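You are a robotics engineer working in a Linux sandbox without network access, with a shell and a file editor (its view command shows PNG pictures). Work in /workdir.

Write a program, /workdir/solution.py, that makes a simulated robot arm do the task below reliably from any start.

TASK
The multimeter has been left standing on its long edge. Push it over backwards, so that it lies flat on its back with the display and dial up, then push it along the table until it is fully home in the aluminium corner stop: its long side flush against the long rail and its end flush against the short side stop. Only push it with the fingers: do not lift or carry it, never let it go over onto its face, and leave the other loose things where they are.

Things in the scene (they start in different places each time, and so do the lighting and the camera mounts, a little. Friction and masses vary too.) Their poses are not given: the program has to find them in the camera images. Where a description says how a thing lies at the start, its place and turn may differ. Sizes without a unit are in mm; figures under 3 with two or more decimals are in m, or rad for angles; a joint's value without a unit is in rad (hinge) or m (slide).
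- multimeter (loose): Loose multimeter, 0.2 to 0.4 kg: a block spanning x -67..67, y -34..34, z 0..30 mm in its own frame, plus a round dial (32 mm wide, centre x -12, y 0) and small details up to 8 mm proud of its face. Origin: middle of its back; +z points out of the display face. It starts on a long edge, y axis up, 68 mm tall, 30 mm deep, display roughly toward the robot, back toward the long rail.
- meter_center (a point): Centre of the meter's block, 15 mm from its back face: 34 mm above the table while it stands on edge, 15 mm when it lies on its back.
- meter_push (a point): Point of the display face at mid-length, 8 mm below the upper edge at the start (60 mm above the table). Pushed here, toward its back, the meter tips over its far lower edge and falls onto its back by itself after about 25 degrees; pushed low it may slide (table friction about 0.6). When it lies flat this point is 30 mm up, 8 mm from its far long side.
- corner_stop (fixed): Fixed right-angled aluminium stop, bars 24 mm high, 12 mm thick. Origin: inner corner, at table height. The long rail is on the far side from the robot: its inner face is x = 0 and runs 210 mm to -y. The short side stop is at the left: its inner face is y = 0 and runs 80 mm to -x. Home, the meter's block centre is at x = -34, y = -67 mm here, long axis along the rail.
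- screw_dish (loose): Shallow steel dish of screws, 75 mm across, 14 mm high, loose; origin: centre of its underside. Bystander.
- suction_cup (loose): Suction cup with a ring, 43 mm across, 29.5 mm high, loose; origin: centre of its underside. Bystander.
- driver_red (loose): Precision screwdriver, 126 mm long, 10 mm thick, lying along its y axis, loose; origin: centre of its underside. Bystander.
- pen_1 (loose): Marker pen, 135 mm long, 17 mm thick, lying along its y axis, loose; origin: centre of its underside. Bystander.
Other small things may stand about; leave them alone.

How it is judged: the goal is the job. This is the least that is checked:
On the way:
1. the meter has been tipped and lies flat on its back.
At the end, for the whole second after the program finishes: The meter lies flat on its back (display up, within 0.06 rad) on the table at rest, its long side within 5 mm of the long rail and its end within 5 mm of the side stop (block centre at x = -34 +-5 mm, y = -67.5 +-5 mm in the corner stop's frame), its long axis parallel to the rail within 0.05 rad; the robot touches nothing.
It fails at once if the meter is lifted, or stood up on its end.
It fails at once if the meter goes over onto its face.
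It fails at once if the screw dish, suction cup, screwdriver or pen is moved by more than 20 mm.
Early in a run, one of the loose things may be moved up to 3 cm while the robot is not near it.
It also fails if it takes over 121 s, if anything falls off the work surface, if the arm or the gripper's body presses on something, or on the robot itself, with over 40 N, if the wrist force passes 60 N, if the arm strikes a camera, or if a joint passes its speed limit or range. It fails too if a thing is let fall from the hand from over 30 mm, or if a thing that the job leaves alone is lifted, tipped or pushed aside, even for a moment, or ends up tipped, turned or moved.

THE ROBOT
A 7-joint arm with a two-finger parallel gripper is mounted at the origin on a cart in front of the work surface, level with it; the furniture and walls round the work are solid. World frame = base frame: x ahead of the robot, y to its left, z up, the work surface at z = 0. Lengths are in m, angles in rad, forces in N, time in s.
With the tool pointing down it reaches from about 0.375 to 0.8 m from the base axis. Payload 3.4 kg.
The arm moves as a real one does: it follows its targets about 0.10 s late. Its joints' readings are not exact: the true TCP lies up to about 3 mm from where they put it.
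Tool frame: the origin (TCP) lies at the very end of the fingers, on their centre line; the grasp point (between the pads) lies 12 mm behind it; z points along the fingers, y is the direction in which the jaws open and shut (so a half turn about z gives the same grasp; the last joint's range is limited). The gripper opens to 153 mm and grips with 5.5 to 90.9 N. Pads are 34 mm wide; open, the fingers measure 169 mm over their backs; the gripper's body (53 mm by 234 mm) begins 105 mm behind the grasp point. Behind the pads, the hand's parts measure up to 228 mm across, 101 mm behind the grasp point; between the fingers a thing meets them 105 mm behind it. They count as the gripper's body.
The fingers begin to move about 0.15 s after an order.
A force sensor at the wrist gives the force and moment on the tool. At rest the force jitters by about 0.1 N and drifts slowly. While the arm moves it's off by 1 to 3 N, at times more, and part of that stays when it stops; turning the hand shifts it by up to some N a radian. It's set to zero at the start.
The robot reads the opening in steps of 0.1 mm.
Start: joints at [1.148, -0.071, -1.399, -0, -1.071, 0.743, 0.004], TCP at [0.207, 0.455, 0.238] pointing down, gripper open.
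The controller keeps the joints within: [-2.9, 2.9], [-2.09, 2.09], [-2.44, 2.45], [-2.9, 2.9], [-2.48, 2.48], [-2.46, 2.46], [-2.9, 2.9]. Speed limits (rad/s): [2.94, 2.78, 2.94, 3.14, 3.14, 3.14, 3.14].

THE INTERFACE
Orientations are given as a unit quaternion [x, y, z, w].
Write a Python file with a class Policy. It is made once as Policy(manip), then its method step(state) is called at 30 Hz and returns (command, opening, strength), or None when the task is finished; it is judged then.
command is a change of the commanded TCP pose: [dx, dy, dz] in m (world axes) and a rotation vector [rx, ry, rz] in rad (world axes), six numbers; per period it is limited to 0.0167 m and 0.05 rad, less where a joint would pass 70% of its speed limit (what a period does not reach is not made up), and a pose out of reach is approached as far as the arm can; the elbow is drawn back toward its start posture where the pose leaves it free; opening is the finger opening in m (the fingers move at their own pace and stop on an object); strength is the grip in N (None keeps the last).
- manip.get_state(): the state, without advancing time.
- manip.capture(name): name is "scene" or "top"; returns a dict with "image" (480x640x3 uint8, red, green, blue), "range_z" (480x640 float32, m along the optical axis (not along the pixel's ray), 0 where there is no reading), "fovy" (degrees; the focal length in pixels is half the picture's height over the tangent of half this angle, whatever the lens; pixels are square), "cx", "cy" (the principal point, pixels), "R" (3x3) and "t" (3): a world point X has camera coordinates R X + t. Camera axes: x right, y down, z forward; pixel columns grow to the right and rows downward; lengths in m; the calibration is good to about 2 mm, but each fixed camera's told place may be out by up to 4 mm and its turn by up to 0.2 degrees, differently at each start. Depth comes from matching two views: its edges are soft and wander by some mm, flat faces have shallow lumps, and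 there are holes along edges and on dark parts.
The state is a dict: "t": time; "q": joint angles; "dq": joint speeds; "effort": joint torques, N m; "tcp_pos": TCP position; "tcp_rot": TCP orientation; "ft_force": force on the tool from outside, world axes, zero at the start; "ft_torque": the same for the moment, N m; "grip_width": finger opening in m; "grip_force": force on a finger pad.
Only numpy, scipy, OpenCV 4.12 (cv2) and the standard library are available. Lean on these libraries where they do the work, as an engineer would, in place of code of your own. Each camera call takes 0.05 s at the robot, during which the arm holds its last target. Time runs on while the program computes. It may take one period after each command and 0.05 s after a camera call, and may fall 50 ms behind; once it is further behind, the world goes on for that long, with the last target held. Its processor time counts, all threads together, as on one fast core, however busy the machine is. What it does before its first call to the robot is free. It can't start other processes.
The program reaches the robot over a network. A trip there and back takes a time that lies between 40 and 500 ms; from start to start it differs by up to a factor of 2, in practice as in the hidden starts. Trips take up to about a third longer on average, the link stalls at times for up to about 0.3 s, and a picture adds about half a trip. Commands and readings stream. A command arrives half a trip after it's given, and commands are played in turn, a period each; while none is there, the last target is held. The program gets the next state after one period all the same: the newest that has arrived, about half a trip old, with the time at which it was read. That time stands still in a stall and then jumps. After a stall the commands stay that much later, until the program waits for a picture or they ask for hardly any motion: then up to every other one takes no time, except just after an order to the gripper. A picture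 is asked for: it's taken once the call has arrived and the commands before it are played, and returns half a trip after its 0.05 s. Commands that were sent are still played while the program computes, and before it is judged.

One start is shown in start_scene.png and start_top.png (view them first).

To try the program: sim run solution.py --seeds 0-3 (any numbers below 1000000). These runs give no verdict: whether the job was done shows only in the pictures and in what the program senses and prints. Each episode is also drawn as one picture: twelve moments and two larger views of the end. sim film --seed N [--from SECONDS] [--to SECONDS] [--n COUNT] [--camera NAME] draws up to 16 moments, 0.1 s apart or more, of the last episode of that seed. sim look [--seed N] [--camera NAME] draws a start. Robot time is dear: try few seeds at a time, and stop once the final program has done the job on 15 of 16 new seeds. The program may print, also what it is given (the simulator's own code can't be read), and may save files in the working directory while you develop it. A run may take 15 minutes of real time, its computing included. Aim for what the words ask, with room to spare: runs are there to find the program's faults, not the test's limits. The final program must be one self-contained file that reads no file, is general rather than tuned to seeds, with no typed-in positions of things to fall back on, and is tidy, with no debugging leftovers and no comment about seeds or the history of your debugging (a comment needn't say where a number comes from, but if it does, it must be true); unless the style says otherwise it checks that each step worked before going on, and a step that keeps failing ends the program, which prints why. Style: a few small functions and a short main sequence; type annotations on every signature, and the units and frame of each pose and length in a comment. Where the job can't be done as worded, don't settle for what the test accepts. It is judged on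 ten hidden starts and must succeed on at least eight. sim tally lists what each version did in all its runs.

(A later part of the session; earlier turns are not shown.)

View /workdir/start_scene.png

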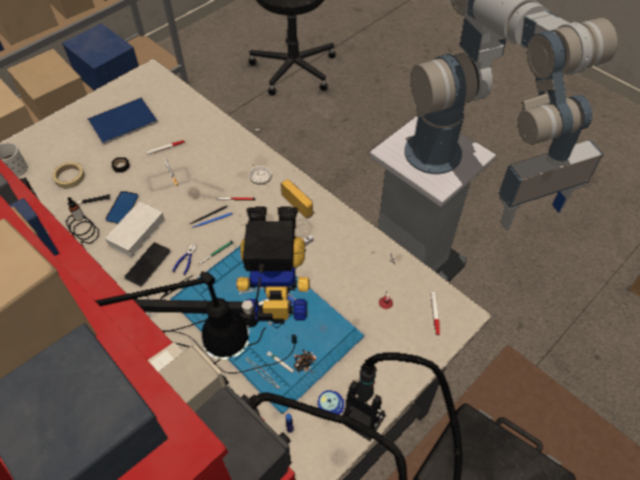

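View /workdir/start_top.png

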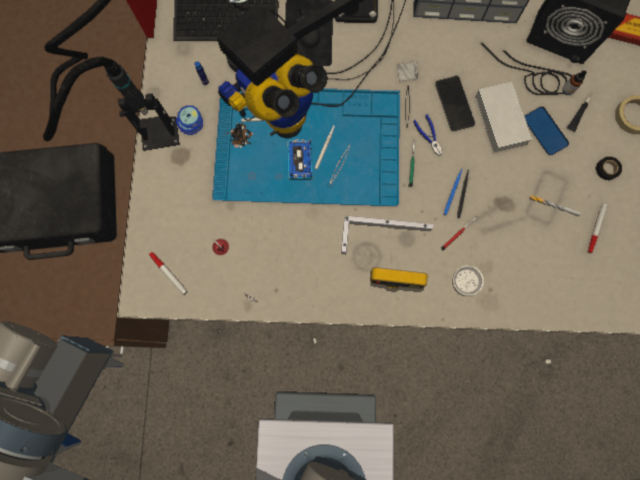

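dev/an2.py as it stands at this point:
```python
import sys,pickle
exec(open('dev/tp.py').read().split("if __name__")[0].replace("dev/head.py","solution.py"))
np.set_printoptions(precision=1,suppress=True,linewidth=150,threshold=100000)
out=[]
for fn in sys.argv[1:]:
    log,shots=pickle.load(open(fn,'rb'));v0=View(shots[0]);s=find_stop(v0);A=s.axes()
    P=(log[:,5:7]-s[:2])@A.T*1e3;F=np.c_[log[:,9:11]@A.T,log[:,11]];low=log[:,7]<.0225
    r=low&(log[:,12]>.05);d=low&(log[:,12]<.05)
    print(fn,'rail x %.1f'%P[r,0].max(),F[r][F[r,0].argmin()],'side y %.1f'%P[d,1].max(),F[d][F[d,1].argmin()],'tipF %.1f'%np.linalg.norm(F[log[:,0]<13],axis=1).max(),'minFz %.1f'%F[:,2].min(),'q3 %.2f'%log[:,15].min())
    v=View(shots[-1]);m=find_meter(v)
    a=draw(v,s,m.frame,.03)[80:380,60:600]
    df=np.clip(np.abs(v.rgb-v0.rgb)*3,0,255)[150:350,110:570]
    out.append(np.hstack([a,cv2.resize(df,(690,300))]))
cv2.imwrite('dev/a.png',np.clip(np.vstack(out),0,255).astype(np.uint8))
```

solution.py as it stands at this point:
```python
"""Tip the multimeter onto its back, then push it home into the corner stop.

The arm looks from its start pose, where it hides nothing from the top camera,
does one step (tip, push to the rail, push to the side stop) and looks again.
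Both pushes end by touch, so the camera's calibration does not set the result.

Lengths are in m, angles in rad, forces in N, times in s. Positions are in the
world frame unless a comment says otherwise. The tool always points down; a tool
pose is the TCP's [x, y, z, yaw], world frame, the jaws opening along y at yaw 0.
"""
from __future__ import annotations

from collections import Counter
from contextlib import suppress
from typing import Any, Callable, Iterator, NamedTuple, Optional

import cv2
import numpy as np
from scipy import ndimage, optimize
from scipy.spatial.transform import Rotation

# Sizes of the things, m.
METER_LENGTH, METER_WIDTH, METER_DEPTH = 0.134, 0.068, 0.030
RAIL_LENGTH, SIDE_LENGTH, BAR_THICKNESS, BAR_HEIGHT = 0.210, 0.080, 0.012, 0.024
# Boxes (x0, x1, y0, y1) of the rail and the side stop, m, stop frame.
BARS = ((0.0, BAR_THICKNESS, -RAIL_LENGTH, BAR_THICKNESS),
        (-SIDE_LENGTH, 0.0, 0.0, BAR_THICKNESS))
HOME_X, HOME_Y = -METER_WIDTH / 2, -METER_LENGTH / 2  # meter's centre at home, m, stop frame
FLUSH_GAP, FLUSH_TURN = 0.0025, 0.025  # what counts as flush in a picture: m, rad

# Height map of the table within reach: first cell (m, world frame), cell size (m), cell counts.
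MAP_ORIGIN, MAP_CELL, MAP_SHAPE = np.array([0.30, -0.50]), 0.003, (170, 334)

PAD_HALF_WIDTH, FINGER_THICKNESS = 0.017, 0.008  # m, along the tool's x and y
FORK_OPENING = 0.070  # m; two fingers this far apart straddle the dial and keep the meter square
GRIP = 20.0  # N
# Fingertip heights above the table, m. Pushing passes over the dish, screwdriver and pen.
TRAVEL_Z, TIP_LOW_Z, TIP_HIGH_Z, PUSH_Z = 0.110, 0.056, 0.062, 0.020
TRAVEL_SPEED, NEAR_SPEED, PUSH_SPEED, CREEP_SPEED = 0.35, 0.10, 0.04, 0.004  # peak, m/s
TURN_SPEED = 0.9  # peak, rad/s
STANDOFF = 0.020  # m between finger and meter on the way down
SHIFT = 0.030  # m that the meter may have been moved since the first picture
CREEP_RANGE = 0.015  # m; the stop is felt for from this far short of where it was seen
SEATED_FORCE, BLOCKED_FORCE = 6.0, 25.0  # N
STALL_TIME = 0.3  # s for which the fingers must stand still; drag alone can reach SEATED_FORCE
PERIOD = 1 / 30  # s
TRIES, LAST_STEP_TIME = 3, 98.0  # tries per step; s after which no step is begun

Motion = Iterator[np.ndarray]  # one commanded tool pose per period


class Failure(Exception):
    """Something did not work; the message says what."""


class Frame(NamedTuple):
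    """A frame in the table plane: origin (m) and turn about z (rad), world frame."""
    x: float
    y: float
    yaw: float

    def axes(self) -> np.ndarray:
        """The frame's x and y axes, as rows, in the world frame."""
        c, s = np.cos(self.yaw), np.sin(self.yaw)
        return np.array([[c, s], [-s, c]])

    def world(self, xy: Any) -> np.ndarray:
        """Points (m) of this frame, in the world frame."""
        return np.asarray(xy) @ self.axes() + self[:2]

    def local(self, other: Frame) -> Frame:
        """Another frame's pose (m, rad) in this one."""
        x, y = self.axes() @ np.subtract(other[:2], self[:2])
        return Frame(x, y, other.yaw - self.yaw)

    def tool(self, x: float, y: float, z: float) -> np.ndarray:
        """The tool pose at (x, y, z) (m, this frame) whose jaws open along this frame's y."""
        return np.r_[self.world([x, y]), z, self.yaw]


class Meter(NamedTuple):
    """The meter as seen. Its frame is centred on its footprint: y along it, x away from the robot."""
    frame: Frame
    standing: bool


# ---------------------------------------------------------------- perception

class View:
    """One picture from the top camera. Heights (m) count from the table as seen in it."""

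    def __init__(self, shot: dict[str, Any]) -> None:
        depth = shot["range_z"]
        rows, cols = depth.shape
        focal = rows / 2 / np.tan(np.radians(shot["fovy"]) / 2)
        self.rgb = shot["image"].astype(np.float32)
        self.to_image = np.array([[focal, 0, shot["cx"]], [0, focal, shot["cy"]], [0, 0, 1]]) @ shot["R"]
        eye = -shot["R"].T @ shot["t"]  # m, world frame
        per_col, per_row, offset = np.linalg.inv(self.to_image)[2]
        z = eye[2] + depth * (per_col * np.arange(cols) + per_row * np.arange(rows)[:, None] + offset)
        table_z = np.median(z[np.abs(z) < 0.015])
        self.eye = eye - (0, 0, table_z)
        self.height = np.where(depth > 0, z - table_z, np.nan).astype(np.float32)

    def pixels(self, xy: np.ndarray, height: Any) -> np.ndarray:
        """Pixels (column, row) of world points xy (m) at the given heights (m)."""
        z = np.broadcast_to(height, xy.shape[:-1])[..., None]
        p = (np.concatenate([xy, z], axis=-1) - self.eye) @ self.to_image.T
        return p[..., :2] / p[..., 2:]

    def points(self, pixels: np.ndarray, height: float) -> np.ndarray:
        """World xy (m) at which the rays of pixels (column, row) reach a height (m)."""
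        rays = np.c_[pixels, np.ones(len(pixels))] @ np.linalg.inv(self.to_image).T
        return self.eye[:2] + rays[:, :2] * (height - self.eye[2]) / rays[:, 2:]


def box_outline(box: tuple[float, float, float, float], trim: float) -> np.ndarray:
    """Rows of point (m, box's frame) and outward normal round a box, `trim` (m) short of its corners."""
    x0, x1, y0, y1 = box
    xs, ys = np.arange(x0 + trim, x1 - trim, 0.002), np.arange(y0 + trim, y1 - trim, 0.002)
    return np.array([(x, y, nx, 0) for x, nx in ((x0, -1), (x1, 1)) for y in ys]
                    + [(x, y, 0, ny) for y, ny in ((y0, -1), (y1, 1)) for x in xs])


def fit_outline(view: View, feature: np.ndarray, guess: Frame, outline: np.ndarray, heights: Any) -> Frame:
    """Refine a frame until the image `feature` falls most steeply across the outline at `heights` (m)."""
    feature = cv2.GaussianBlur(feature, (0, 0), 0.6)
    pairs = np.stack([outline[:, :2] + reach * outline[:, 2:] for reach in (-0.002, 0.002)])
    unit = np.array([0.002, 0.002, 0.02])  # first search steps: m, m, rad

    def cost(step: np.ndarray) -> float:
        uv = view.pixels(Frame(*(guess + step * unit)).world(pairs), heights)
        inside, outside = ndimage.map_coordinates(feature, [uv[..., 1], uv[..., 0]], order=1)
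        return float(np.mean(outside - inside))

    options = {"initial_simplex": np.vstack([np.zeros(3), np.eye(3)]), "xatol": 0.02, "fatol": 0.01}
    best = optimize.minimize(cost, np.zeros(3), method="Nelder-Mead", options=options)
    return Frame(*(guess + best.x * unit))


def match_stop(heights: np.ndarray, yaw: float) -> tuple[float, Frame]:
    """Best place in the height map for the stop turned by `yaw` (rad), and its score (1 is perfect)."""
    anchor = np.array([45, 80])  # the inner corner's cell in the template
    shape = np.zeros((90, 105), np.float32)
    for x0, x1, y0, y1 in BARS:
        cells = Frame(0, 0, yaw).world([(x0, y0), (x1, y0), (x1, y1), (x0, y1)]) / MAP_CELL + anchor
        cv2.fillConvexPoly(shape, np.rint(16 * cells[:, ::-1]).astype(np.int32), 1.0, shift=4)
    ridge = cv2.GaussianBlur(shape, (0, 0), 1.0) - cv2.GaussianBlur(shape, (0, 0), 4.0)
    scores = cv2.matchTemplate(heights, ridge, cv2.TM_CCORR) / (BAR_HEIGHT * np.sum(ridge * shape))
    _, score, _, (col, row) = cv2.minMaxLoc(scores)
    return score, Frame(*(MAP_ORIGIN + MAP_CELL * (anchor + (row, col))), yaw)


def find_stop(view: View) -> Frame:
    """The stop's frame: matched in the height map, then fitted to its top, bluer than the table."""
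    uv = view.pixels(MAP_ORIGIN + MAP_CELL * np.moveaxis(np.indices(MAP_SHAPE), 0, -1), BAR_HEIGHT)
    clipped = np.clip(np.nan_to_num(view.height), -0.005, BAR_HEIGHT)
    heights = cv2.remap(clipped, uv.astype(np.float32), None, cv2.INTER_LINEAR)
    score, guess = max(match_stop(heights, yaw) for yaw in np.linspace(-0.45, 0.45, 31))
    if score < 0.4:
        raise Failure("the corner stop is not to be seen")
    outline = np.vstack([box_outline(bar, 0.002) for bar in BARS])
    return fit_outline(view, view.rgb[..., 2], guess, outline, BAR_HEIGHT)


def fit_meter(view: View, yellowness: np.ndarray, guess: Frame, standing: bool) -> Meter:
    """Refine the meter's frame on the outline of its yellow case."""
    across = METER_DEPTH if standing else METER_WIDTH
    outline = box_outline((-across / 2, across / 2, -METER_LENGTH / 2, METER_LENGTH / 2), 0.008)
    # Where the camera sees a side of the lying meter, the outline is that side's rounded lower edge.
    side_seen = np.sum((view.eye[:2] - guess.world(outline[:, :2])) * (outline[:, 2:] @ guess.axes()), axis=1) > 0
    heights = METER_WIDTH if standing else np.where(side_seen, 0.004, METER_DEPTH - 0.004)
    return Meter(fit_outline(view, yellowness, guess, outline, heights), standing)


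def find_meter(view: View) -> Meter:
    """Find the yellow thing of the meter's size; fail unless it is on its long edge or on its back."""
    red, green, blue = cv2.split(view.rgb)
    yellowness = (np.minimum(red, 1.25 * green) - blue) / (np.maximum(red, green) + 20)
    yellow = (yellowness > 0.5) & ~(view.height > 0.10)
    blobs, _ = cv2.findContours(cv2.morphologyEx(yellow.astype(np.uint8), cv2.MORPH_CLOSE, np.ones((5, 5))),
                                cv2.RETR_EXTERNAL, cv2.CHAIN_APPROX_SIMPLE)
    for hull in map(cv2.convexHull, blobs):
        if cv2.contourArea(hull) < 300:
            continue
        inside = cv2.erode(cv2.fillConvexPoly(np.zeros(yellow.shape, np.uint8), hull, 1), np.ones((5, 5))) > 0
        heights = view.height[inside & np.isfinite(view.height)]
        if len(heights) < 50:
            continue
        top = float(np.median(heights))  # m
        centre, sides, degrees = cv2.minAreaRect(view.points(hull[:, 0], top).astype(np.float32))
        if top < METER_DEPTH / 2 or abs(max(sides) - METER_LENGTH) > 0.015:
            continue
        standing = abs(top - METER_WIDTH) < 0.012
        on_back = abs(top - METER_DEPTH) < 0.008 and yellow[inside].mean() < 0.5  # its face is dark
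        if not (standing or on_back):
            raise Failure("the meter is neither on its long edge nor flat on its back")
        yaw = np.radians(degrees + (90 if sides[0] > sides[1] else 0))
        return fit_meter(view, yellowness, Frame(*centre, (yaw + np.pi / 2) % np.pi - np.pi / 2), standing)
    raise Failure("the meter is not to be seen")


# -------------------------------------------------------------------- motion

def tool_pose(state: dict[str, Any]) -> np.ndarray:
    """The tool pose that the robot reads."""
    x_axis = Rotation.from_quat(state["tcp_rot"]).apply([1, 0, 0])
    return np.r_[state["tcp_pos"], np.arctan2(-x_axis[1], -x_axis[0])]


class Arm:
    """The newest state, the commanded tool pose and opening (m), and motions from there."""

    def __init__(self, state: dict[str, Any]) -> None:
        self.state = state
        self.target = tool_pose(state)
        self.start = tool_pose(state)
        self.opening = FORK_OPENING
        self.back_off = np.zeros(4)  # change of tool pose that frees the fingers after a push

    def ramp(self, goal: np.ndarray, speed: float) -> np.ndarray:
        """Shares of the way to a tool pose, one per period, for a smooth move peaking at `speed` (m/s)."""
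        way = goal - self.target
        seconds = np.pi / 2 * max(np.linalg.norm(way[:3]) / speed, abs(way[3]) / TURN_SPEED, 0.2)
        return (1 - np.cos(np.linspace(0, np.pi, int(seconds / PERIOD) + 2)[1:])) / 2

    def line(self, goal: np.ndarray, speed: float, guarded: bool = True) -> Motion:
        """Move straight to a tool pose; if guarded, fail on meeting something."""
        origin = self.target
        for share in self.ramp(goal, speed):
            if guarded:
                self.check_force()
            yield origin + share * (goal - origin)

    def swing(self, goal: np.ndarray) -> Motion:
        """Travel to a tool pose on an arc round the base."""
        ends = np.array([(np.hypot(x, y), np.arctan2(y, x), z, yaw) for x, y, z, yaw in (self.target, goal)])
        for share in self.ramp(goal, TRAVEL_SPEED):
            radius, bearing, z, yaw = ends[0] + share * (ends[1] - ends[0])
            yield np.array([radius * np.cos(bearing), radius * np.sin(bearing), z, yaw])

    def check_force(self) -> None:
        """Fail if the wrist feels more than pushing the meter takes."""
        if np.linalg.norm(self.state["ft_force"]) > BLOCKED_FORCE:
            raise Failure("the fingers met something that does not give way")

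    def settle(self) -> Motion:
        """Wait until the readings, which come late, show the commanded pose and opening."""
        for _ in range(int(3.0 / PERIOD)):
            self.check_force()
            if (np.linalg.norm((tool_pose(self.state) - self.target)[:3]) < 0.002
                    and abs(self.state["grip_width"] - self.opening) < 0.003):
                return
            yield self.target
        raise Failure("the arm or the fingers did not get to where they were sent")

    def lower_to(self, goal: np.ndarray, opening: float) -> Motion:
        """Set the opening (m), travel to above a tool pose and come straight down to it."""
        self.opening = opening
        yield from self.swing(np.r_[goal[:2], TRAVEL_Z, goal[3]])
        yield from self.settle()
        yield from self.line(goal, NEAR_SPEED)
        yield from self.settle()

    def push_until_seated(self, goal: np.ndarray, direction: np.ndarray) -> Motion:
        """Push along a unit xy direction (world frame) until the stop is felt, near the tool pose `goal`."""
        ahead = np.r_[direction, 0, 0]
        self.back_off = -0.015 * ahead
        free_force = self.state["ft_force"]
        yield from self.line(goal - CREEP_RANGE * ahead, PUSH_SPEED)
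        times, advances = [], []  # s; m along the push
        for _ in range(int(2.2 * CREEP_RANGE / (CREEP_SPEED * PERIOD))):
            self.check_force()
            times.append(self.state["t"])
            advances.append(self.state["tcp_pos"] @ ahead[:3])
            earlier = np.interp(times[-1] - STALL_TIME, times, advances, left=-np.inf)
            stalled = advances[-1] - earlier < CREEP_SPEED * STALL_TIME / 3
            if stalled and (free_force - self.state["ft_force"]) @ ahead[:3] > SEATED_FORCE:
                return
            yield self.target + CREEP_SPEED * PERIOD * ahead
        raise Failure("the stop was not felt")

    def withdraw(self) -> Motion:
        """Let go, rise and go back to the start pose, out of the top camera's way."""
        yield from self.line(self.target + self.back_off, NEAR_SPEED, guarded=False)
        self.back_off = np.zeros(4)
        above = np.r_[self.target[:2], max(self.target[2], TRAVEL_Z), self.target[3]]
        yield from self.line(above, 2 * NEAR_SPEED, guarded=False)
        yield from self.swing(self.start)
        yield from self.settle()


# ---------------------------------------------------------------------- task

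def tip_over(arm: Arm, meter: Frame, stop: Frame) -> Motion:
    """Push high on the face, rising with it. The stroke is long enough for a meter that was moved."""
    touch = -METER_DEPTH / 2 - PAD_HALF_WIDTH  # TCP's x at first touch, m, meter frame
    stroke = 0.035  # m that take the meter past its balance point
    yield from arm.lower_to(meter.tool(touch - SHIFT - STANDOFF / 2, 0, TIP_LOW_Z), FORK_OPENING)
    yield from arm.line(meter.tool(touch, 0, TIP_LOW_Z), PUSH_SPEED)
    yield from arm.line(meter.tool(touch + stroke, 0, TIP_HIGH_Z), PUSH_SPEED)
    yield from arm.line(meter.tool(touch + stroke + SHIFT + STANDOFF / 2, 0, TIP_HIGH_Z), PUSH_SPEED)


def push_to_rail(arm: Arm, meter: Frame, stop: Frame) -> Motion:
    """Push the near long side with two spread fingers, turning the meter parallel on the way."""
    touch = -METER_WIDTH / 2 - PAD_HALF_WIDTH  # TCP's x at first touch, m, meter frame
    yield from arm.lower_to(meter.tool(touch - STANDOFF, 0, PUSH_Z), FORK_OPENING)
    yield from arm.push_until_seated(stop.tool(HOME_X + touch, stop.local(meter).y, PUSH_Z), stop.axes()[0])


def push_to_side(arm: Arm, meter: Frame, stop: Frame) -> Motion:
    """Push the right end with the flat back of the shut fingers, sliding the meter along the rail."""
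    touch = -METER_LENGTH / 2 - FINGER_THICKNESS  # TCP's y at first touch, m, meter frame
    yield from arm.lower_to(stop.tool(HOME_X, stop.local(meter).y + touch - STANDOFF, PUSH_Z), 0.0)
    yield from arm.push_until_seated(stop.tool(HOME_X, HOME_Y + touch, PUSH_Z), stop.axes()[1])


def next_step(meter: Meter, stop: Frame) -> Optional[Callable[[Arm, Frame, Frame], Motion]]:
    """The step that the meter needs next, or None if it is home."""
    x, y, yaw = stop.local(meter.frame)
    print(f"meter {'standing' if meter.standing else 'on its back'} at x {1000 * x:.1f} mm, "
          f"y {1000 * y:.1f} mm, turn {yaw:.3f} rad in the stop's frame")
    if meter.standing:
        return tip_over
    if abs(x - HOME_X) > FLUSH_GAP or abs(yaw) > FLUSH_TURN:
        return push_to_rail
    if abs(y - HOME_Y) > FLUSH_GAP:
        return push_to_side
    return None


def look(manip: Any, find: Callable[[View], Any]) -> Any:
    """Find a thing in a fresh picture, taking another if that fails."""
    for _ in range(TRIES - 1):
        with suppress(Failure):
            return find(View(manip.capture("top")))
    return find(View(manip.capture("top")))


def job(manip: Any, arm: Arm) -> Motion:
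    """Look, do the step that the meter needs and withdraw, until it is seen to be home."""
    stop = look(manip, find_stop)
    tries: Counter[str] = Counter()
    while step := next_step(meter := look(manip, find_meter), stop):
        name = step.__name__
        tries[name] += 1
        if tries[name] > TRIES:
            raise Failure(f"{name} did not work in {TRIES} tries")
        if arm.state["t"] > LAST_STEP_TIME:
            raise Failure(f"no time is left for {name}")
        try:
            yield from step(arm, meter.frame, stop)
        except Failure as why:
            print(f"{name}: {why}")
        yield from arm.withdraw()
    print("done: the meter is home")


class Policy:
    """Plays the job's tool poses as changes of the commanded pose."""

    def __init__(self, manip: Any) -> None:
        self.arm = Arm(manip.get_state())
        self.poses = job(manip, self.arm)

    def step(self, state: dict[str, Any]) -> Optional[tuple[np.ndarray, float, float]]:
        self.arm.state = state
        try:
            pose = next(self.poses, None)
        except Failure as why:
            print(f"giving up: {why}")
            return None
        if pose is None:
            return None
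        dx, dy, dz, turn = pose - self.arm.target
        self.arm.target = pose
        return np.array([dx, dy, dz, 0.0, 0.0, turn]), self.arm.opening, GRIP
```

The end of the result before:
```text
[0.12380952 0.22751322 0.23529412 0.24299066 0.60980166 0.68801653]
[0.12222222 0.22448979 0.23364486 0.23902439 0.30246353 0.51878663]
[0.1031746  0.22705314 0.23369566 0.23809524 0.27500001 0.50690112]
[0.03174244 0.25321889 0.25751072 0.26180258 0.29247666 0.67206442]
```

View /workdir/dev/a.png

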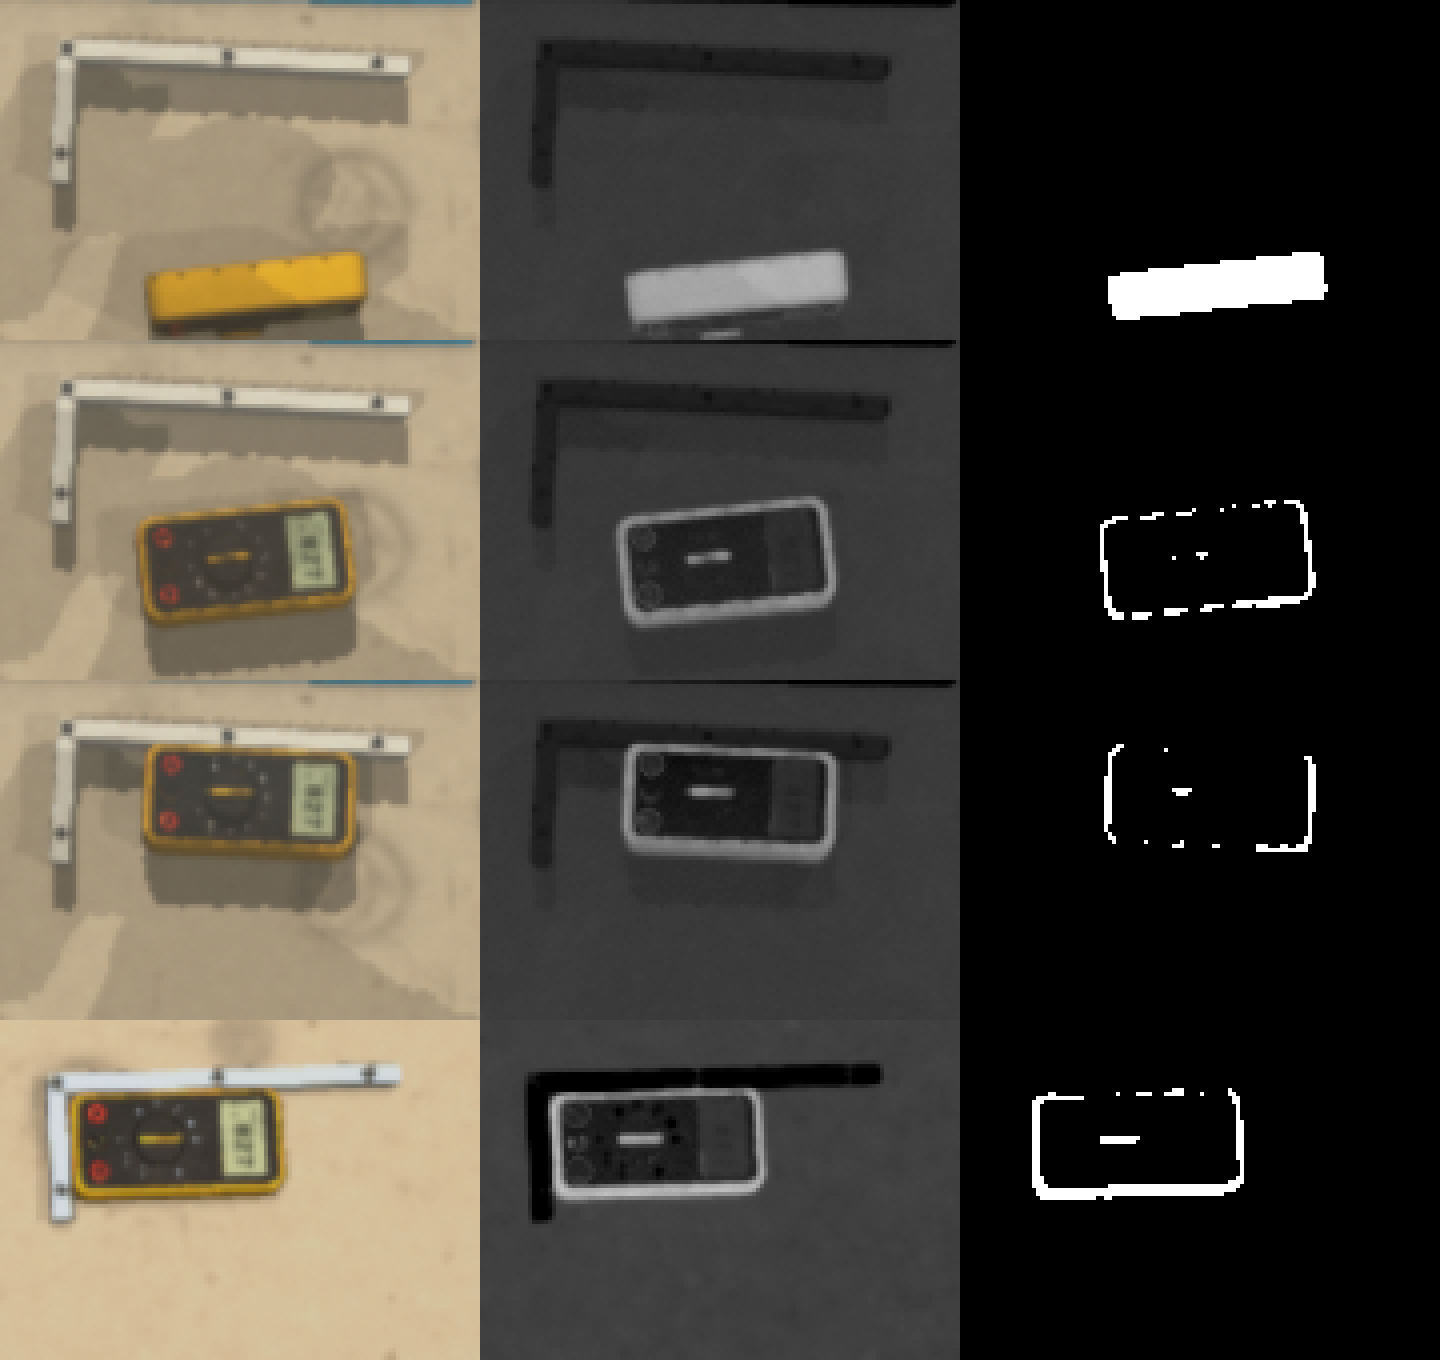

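```bash
cd /workdir; python3 - <<'E'
s=open('solution.py').read()
s=s.replace('''    yellow = (yellowness > 0.5) & ~(view.height > 0.10)
''','''    table = np.median(yellowness[np.abs(view.height) < 0.005])
    yellow = (yellowness > table + 0.12) & ~(np.abs(view.height) > 0.10)
''')
open('solution.py','w').write(s)
E
cat > dev/y2.py <<'E'
import sys,pickle,glob
exec(open('solution.py').read())
np.set_printoptions(precision=1,suppress=True,linewidth=170)
for fn in sorted(glob.glob('dev/log_*')+glob.glob('dev/old/*')):
    log,shots=pickle.load(open(fn,'rb'));s=find_stop(View(shots[0]));v=View(shots[-1])
    m=find_meter(v).frame
    red, green, blue = cv2.split(v.rgb)
    y = (np.minimum(red, 1.25 * green) - blue) / (np.maximum(red, green) + 20)
    r=[m]
    for ins in (.004,.005,.006):
        o=box_outline((-.034+ins,.034-ins,-.067+ins,.067-ins),.006)
        r.append(fit_outline(v,-(red-blue),m,o,.03))
    o=box_outline((-.029,.029,-.062,.062),.006)
    r.append(fit_outline(v,-y,m,o,.03))
    print(fn[-8:],*[np.array(s.local(q))*1000 for q in r])
    t=np.median(y[np.abs(v.height)<.005]);o=box_outline((-.032,.032,-.065,.065),.006);uv=v.pixels(m.world(o[:,:2]),.028)
    print('     table',round(t,2),'rim',np.percentile(ndimage.map_coordinates(ndimage.maximum_filter(y,3),[uv[:,1],uv[:,0]],order=0),[0,10,50])*100)
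E
python3 dev/y2.py
```

```text
1452.pkl [-34.2 -69.1   0.8] [-33.6 -68.3   4.2] [-34.4 -67.6   1.2] [-34.5 -67.6   3.9] [-35.  -67.6   2.9]
     table 0.25 rim [40.  50.5 66.6]
1458.pkl [-34.1 -67.3  -0.9] [-33.2 -67.7  12.3] [-34.3 -67.7   5.9] [-34.4 -67.6  -3.4] [-34.6 -68.1  12.1]
     table 0.22 rim [39.7 46.8 67.5]
1461.pkl [-34.  -67.5  -5.4] [-32.7 -65.2  -3.3] [-34.1 -67.2   4.9] [-34.4 -66.8  -0.5] [-35.2 -67.7  -6.8]
     table 0.22 rim [40.3 45.4 62.4]
1466.pkl [ -34.  -110.6    6.5] [ -35.7 -110.7   52.8] [ -34.4 -110.4   10.8] [ -34.2 -110.3    5.8] [ -35.2 -110.3   15. ]
     table 0.23 rim [40.1 44.2 50.7]
1468.pkl [-33.9 -67.7   2.5] [-33.6 -67.8 -12.7] [-34.2 -67.3   1.2] [-34.4 -67.4   4.5] [-35.1 -67.6   5.4]
     table 0.22 rim [44.4 47.9 62.7]
1359.pkl [-34.  -67.8   1.8] [-34.1 -68.1  -7. ] [-34.3 -67.7  -0.9] [-34.3 -67.6   0.6] [-35.2 -67.8   5.2]
     table 0.22 rim [47.9 53.3 62.8]
1378.pkl [-34.  -67.7   1.9] [-33.4 -67.7 -16.8] [-34.4 -67.5   0.8] [-34.5 -67.6  -0.5] [-35.4 -67.8   9.2]
     table 0.17 rim [39.2 46.9 62.2]
```

```bash
cd /workdir; python3 - <<'E'
s=open('solution.py').read()
s=s.replace("table + 0.12","table + 0.10")
a=s.index("def fit_meter"); b=s.index("def find_meter")
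s=s[:a]+'''def fit_meter(view: View, guess: Frame, standing: bool) -> Meter:
    """Refine the meter's frame on its yellow case: the top side if it stands, else the rim round its face."""
    yellow = view.rgb[..., 0] - view.rgb[..., 2]
    x, y = (METER_DEPTH if standing else METER_WIDTH) / 2, METER_LENGTH / 2  # half sizes, m
    outer = box_outline((-x, x, -y, y), 0.008)
    if standing:
        return Meter(fit_outline(view, yellow, guess, outer, METER_WIDTH), True)
    inner = box_outline((RIM - x, x - RIM, RIM - y, y - RIM), 0.006) * (1, 1, -1, -1)
    # Where the camera sees a side of the case, the outline is that side's rounded lower edge.
    side_seen = np.sum((view.eye[:2] - guess.world(outer[:, :2])) * (outer[:, 2:] @ guess.axes()), axis=1) > 0
    heights = np.r_[np.where(side_seen, 0.004, METER_DEPTH - 0.004), np.full(len(inner), METER_DEPTH)]
    return Meter(fit_outline(view, yellow, guess, np.vstack([outer, inner]), heights), False)


'''+s[b:]
s=s.replace("fit_meter(view, yellowness, ","fit_meter(view, ")
s=s.replace("RAIL_LENGTH, SIDE_LENGTH, BAR_THICKNESS, BAR_HEIGHT =","RIM = 0.0055  # the yellow rim round the meter's dark face\nRAIL_LENGTH, SIDE_LENGTH, BAR_THICKNESS, BAR_HEIGHT =")
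open('solution.py','w').write(s)
E
cat > dev/y3.py <<'E'
import sys,pickle,glob
exec(open('solution.py').read())
np.set_printoptions(precision=1,suppress=True,linewidth=170)
for fn in sorted(glob.glob('dev/log_*')+glob.glob('dev/old/*')):
    log,shots=pickle.load(open(fn,'rb'));s=find_stop(View(shots[0]))
    print(fn[-8:],*[np.array(s.local(find_meter(View(c)).frame))*1000 for c in shots[1:]])
E
python3 dev/y3.py
```

```text
1452.pkl [-141.5 -101.7  206.9] [-92.2 -94.4 203.9] [-34.  -93.6   6.4] [-34.2 -68.1   2. ]
1458.pkl [-140.1 -124.3   46.4] [ -89.6 -118.8   47. ] [ -33.9 -119.5    3.9] [-34.2 -67.3   0.3]
1461.pkl [-141.2 -157.9  292.5] [ -93.5 -145.2  291.3] [ -33.2 -144.1    2.7] [-33.9 -67.2  -0.5]
1466.pkl [-145.4 -117.9  158.1] [ -97.9 -111.3  161.4] [ -34.1 -110.4    4.5] [ -34.1 -110.4    4.6] [ -34.1 -110.4    5. ]
1468.pkl [-136.6 -137.5  134.6] [ -86.6 -132.1  133. ] [ -33.5 -131.3   -2.7] [-34.  -67.4   2.7]
1359.pkl [-147.3 -101.5 -222. ] [ -98.8 -112.1 -221. ] [ -34.1 -112.4    4.5] [-34.1 -67.7  -0.8]
1378.pkl [-149.4 -143.5  272.4] [-101.5 -131.3  269.4] [ -34.1 -129.4    5.6] [-33.8 -71.7  -0.9] [-34.2 -67.5   1.3]
```

```bash
cd /workdir; mv dev/log_* dev/old; cat solution.py dev/logtail.py > dev/logged.py; sim run dev/logged.py --seeds 25; sim run dev/logged.py --seeds 100-102;  python3 dev/an2.py dev/log_* dev/old/log_1452.pkl dev/old/log_1461.pkl
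```

View /workdir/dev/a.png

```text
seed 25: ran (48.37 s)
  peaks (forces smoothed over 0.04 s; joint_speed as a share of its limit): {'wrist_N': 13.17, 'joint_speed': 0.27}
  printed:
    meter standing at x -145.4 mm, y -117.9 mm, turn 0.158 rad in the stop's frame
    meter on its back at x -98.1 mm, y -111.3 mm, turn 0.160 rad in the stop's frame
    meter on its back at x -34.1 mm, y -110.6 mm, turn 0.005 rad in the stop's frame
    meter on its back at x -34.5 mm, y -67.3 mm, turn 0.002 rad in the stop's frame
    done: the meter is home
    /workdir/dev/log_1653.pkl
seed 25 drawn, picture: /workdir/pics/film_15_25.png
1 run
seed 100: ran (50.98 s)
  peaks (forces smoothed over 0.04 s; joint_speed as a share of its limit): {'wrist_N': 15.68, 'joint_speed': 0.28}
  printed:
    meter standing at x -132.4 mm, y -113.4 mm, turn 0.160 rad in the stop's frame
    meter on its back at x -83.1 mm, y -105.9 mm, turn 0.160 rad in the stop's frame
    meter on its back at x -34.0 mm, y -105.6 mm, turn 0.005 rad in the stop's frame
    meter on its back at x -34.4 mm, y -67.6 mm, turn -0.004 rad in the stop's frame
    done: the meter is home
    /workdir/dev/log_1674.pkl
seed 101: ran (47.13 s)
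  peaks (forces smoothed over 0.04 s; joint_speed as a share of its limit): {'wrist_N': 13.87, 'joint_speed': 0.27}
  printed:
    meter standing at x -144.6 mm, y -102.1 mm, turn -0.081 rad in the stop's frame
    meter on its back at x -95.4 mm, y -106.9 mm, turn -0.083 rad in the stop's frame
    meter on its back at x -33.8 mm, y -107.5 mm, turn 0.000 rad in the stop's frame
    meter on its back at x -34.4 mm, y -67.4 mm, turn -0.001 rad in the stop's frame
    done: the meter is home
    /workdir/dev/log_1673.pkl
seed 102: ran (16.03 s)
  peaks (forces smoothed over 0.04 s; joint_speed as a share of its limit): {'wrist_N': 4.1, 'joint_speed': 0.28}
  printed:
    meter standing at x -137.2 mm, y -132.3 mm, turn 0.042 rad in the stop's frame
    giving up: the meter is neither on its long edge nor flat on its back
    /workdir/dev/log_1678.pkl
seed 100 drawn, picture: /workdir/pics/film_18_100.png
seed 101 drawn, picture: /workdir/pics/film_18_101.png
seed 102 drawn, picture: /workdir/pics/film_18_102.png
3 run
dev/log_1653.pkl rail x -80.8 [-10.4   0.1   8.8] side y -144.5 [ -1.9 -12.9   1.4] tipF 4.1 minFz -2.6 q3 -1.93
dev/log_1673.pkl rail x -86.5 [-9.9 -0.9  6.1] side y -145.6 [ -2.  -14.2  -0.1] tipF 3.5 minFz -2.8 q3 -2.01
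dev/log_1674.pkl rail x -84.5 [-10.6   0.7   8.2] side y -139.9 [ -2.2 -16.    2.1] tipF 4.4 minFz -3.0 q3 -1.93
Traceback (most recent call last):
  File "/workdir/dev/an2.py", line 9, in <module>
    print(fn,'rail x %.1f'%P[r,0].max(),F[r][F[r,0].argmin()],'side y %.1f'%P[d,1].max(),F[d][F[d,1].argmin()],'tipF %.1f'%np.linalg.norm(F[log[:,0]<13],axis=1).max(),'minFz %.1f'%F[:,2].min(),'q3 %.2f'%log[:,15].min())
                           ~~~~~~~~~~^^
ValueError: zero-size array to reduction operation maximum which has no identity
```

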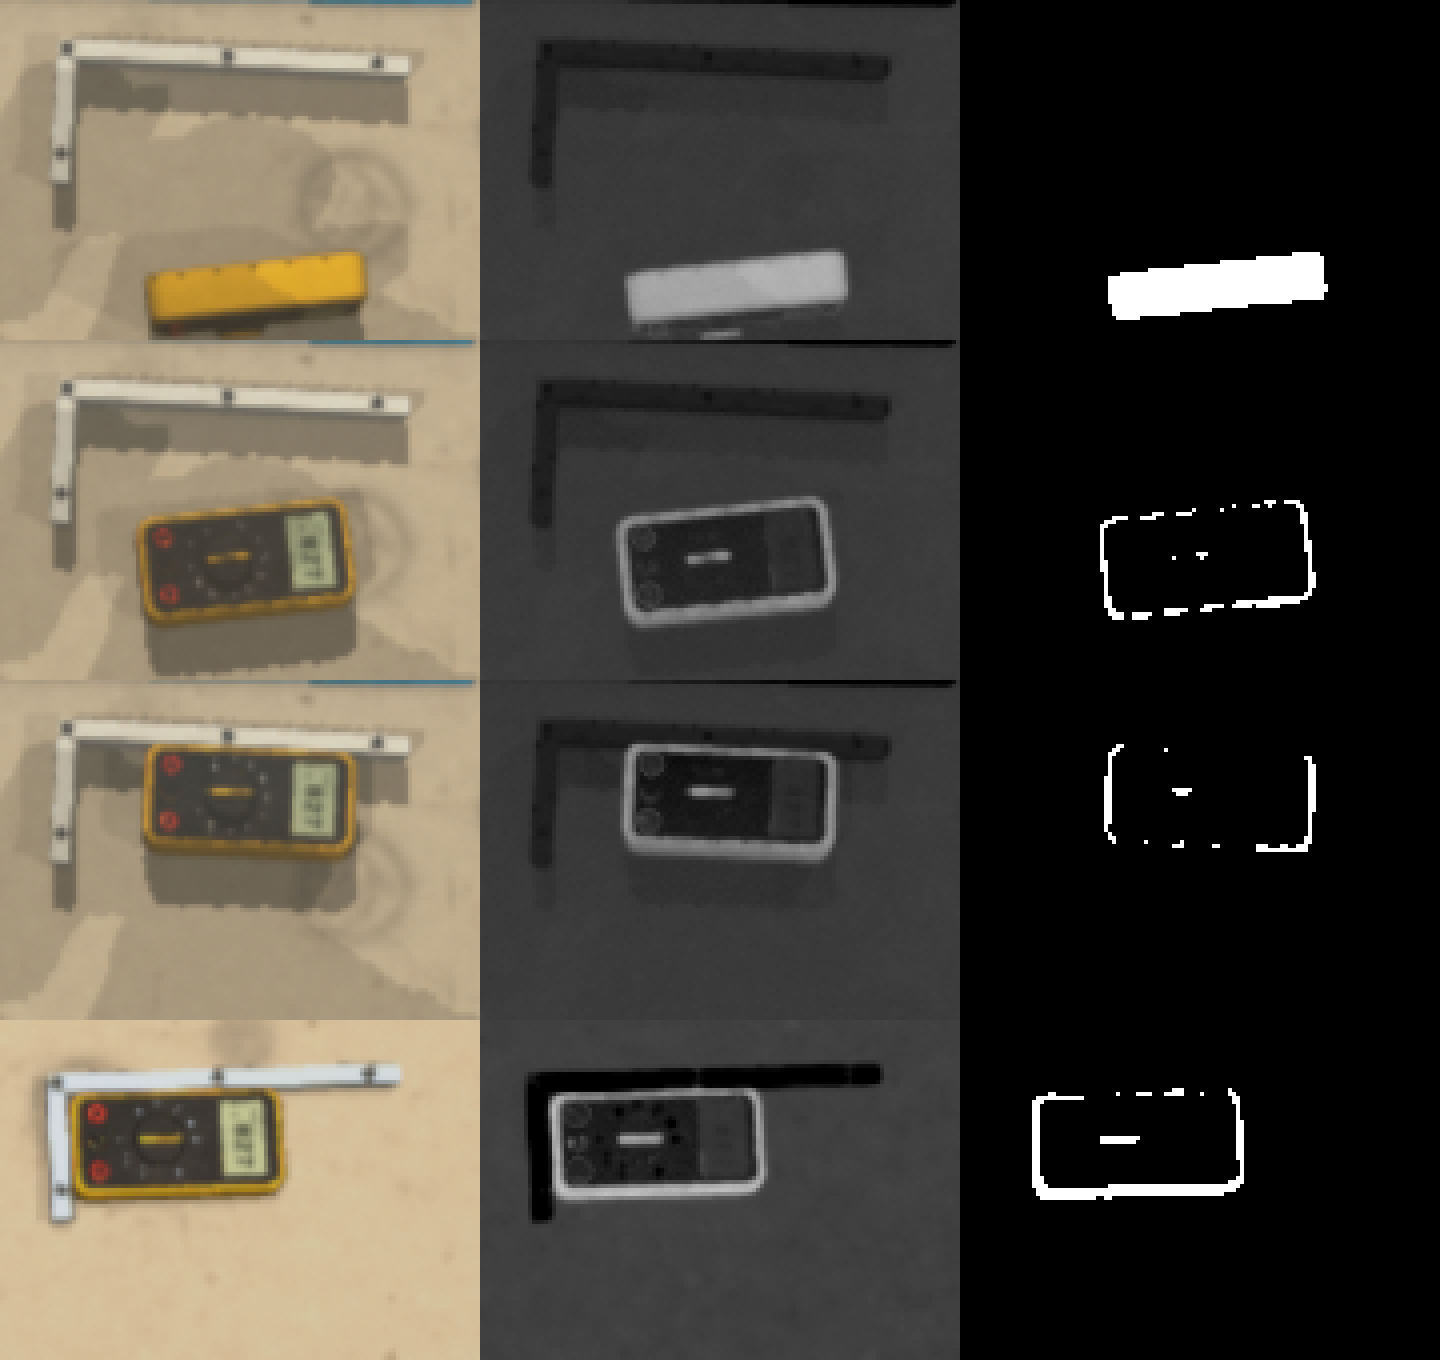

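```bash
cd /workdir; cat > dev/y4.py <<'E'
import sys,pickle,glob
src=open('solution.py').read().replace("        if top < METER_DEPTH / 2","        print(np.round(centre,3),np.round(sides,3),round(top,4),yellow[inside].mean().round(2))\n        if top < METER_DEPTH / 2")
exec(src)
log,shots=pickle.load(open('dev/log_1678.pkl','rb'))
for c in shots[1:3]:
    try: print(find_meter(View(c)))
    except Failure as e: print(e)
v=View(shots[2]);red, green, blue = cv2.split(v.rgb)
y = (np.minimum(red, 1.25 * green) - blue) / (np.maximum(red, green) + 20)
t=np.median(y[np.abs(v.height)<.005]);print(t)
cv2.imwrite('dev/a.png',np.hstack([v.rgb[...,::-1],np.dstack([((y>t+.1)& ~(np.abs(v.height) > 0.10))*255]*3)]).astype(np.uint8))
E
python3 dev/y4.py
```

View /workdir/dev/a.png

```text
[0.328 0.378] [0.175 0.033] 0.6238 0.17
[ 0.435 -0.03 ] [0.134 0.043] 0.0642 0.92
Meter(frame=Frame(x=np.float64(0.44114278553302455), y=np.float64(-0.0304663791359448), yaw=np.float64(-0.01932971352196017)), standing=True)
[0.329 0.389] [0.033 0.131] 0.642 0.16
the meter is neither on its long edge nor flat on its back
0.2020202
```

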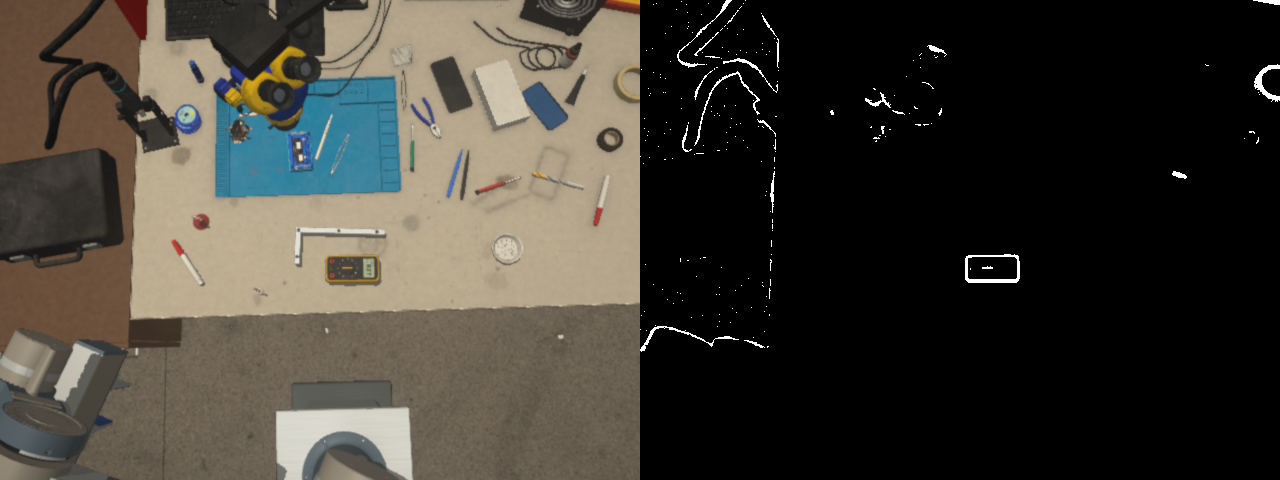

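```bash
cd /workdir; python3 - <<'E'
s=open('solution.py').read()
a=s.index("def find_meter"); b=s.index("# -------------------------------------------------------------------- motion")
s=s[:a]+'''def match_meter(view: View, yellow: np.ndarray, hull: np.ndarray) -> Optional[Meter]:
    """A rough pose, if the yellow blob in `hull` (pixels) is the meter on its long edge or on its back."""
    inside = cv2.fillConvexPoly(np.zeros(yellow.shape, np.uint8), hull, 1) > 0
    heights = view.height[inside & np.isfinite(view.height)]
    if len(heights) < 100:
        return None
    top = float(np.median(heights))  # m
    centre, sides, degrees = cv2.minAreaRect(view.points(hull[:, 0], top).astype(np.float32))
    yaw = (np.radians(degrees + (90 if sides[0] > sides[1] else 0)) + np.pi / 2) % np.pi - np.pi / 2
    size = np.array([max(sides), min(sides), top])  # m
    dark_face_up = yellow[inside].mean() < 0.5
    if dark_face_up and all(abs(size - (METER_LENGTH, METER_WIDTH, METER_DEPTH)) < (0.015, 0.015, 0.010)):
        return Meter(Frame(*centre, yaw), False)
    if not dark_face_up and all(abs(size - (METER_LENGTH, METER_DEPTH, METER_WIDTH)) < (0.015, 0.025, 0.015)):
        # The dial's yellow pointer can widen the blob, but hardly moves its centroid.
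        centroid = view.points(np.argwhere(inside & yellow)[:, ::-1], METER_WIDTH).mean(axis=0)
        return Meter(Frame(*centroid, yaw), True)
    return None


def find_meter(view: View) -> Meter:
    """Find the meter among the low things that are yellower than the table."""
    red, green, blue = cv2.split(view.rgb)
    yellowness = (np.minimum(red, 1.25 * green) - blue) / (np.maximum(red, green) + 20)
    table = np.median(yellowness[np.abs(view.height) < 0.005])
    yellow = (yellowness > table + 0.10) & ~(np.abs(view.height) > 0.10)  # holes in the depth stay in
    blobs, _ = cv2.findContours(cv2.morphologyEx(yellow.astype(np.uint8), cv2.MORPH_CLOSE, np.ones((5, 5))),
                                cv2.RETR_LIST, cv2.CHAIN_APPROX_SIMPLE)
    for hull in sorted(map(cv2.convexHull, blobs), key=cv2.contourArea, reverse=True):
        if cv2.contourArea(hull) > 300 and (rough := match_meter(view, yellow, hull)):
            return fit_meter(view, rough.frame, rough.standing)
    raise Failure("the meter is not to be seen on its long edge or flat on its back")


'''+s[b:]
open('solution.py','w').write(s)
E
cat >> dev/y3.py <<'E'
for fn in sorted(glob.glob('dev/cap*')):
    d=pickle.load(open(fn,'rb'));s=find_stop(View(d['top'][0]));print(*[np.array(s.local(find_meter(View(c)).frame))*1000 for c in d['top']])
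E
python3 dev/y3.py
sed "s|    dark_face_up = yellow\[inside\].mean() < 0.5|&\n    if abs(size[0]-.134)<.03 and 0<top<.1: SZ.append((*size*1000,100*yellow[inside].mean()))|" solution.py > dev/s2.py; (echo "SZ=[]"; sed 's/solution.py/dev\/s2.py/' dev/y3.py; echo "S=np.array(SZ)
for k in (S[:,2]>48,S[:,2]<=48): print('SZ',k.sum(),S[k].min(0),S[k].max(0))") > dev/y5.py; python3 dev/y5.py | grep SZ;  python3 dev/an2.py dev/log_16[57][34].pkl dev/old/log_1452.pkl dev/old/log_1461.pkl
```

View /workdir/dev/a.png

```text
1653.pkl [-145.4 -117.9  158.4] [ -98.  -111.3  159.8] [ -34.1 -110.6    4.6] [-34.6 -67.3   3.2]
1673.pkl [-144.6 -102.1  -80.9] [ -95.4 -107.   -82.5] [ -33.8 -107.5   -0. ] [-34.4 -67.4  -1.1]
1674.pkl [-132.4 -113.4  159.5] [ -83.1 -105.9  160.1] [ -34.  -105.6    5.2] [-34.4 -67.6  -3.7]
1678.pkl [-137.2 -132.4   41.2] [ -87.8 -131.7   32.5] [ -87.7 -131.6   32.4] [ -87.7 -131.7   32.8]
1359.pkl [-147.3 -101.5 -221.3] [ -98.8 -112.1 -221.7] [ -34.1 -112.4    4.4] [-34.1 -67.7   0.1]
1378.pkl [-149.3 -143.8  272. ] [-101.5 -131.3  269.3] [ -34.1 -129.4    5.4] [-33.8 -71.7  -1.1] [-34.2 -67.5   1. ]
1452.pkl [-141.5 -101.7  206.8] [-92.2 -94.4 203.8] [-34.  -93.6   6.2] [-34.2 -68.1   2.3]
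1458.pkl [-140.1 -124.2   46.3] [ -89.6 -118.8   46.9] [ -33.9 -119.5    4.3] [-34.2 -67.3   0.3]
1461.pkl [-141.2 -157.9  292.5] [ -93.5 -145.2  291.2] [ -33.2 -144.1    2.6] [-33.9 -67.2  -0.9]
1466.pkl [-145.4 -117.9  158.4] [ -97.9 -111.3  161.3] [ -34.1 -110.4    4.7] [ -34.1 -110.4    4.4] [ -34.1 -110.4    4.8]
1468.pkl [-136.6 -137.5  134.9] [ -86.6 -132.1  132.8] [ -33.5 -131.3   -3.1] [-34.  -67.4   2.7]
[-148.3 -129.7 -202.3] [-148.3 -129.9 -202.2] [-148.3 -129.9 -202.3]
[-144.6 -134.9  -54. ] [-144.6 -134.9  -54.3] [-144.6 -134.9  -54.5]
[-139.  -112.8 -182.5] [-139.2 -113.7 -183.9] [-139.1 -113.7 -182.1]
[-136.6 -137.5  134.6] [-136.6 -137.5  134.9] [-136.6 -137.5  134.5]
[-140.1 -124.2   46.5] [-140.1 -124.2   46.3] [-140.1 -124.2   46.6]
[-136.1 -159.4  -38.1] [-136.  -159.5  -38.3] [-136.  -159.4  -38.2]
SZ 31 [132.5  43.   57.   19.4] [150.   77.9  70.9  85.7]
SZ 39 [106.1  66.5   9.4  26.2] [135.7  94.9  30.9  54.6]
dev/log_1653.pkl rail x -80.8 [-10.4   0.1   8.8] side y -144.5 [ -1.9 -12.9   1.4] tipF 4.1 minFz -2.6 q3 -1.93
dev/log_1673.pkl rail x -86.5 [-9.9 -0.9  6.1] side y -145.6 [ -2.  -14.2  -0.1] tipF 3.5 minFz -2.8 q3 -2.01
dev/log_1674.pkl rail x -84.5 [-10.6   0.7   8.2] side y -139.9 [ -2.2 -16.    2.1] tipF 4.4 minFz -3.0 q3 -1.93
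dev/old/log_1452.pkl rail x -84.7 [-12.5  -2.7   9.4] side y -143.9 [ -2.9 -15.4  -1.4] tipF 3.7 minFz -2.7 q3 -1.95
dev/old/log_1461.pkl rail x -82.9 [-10.2  -0.5   8.7] side y -140.5 [ -0.9 -12.3   0.8] tipF 4.8 minFz -2.5 q3 -1.92
```

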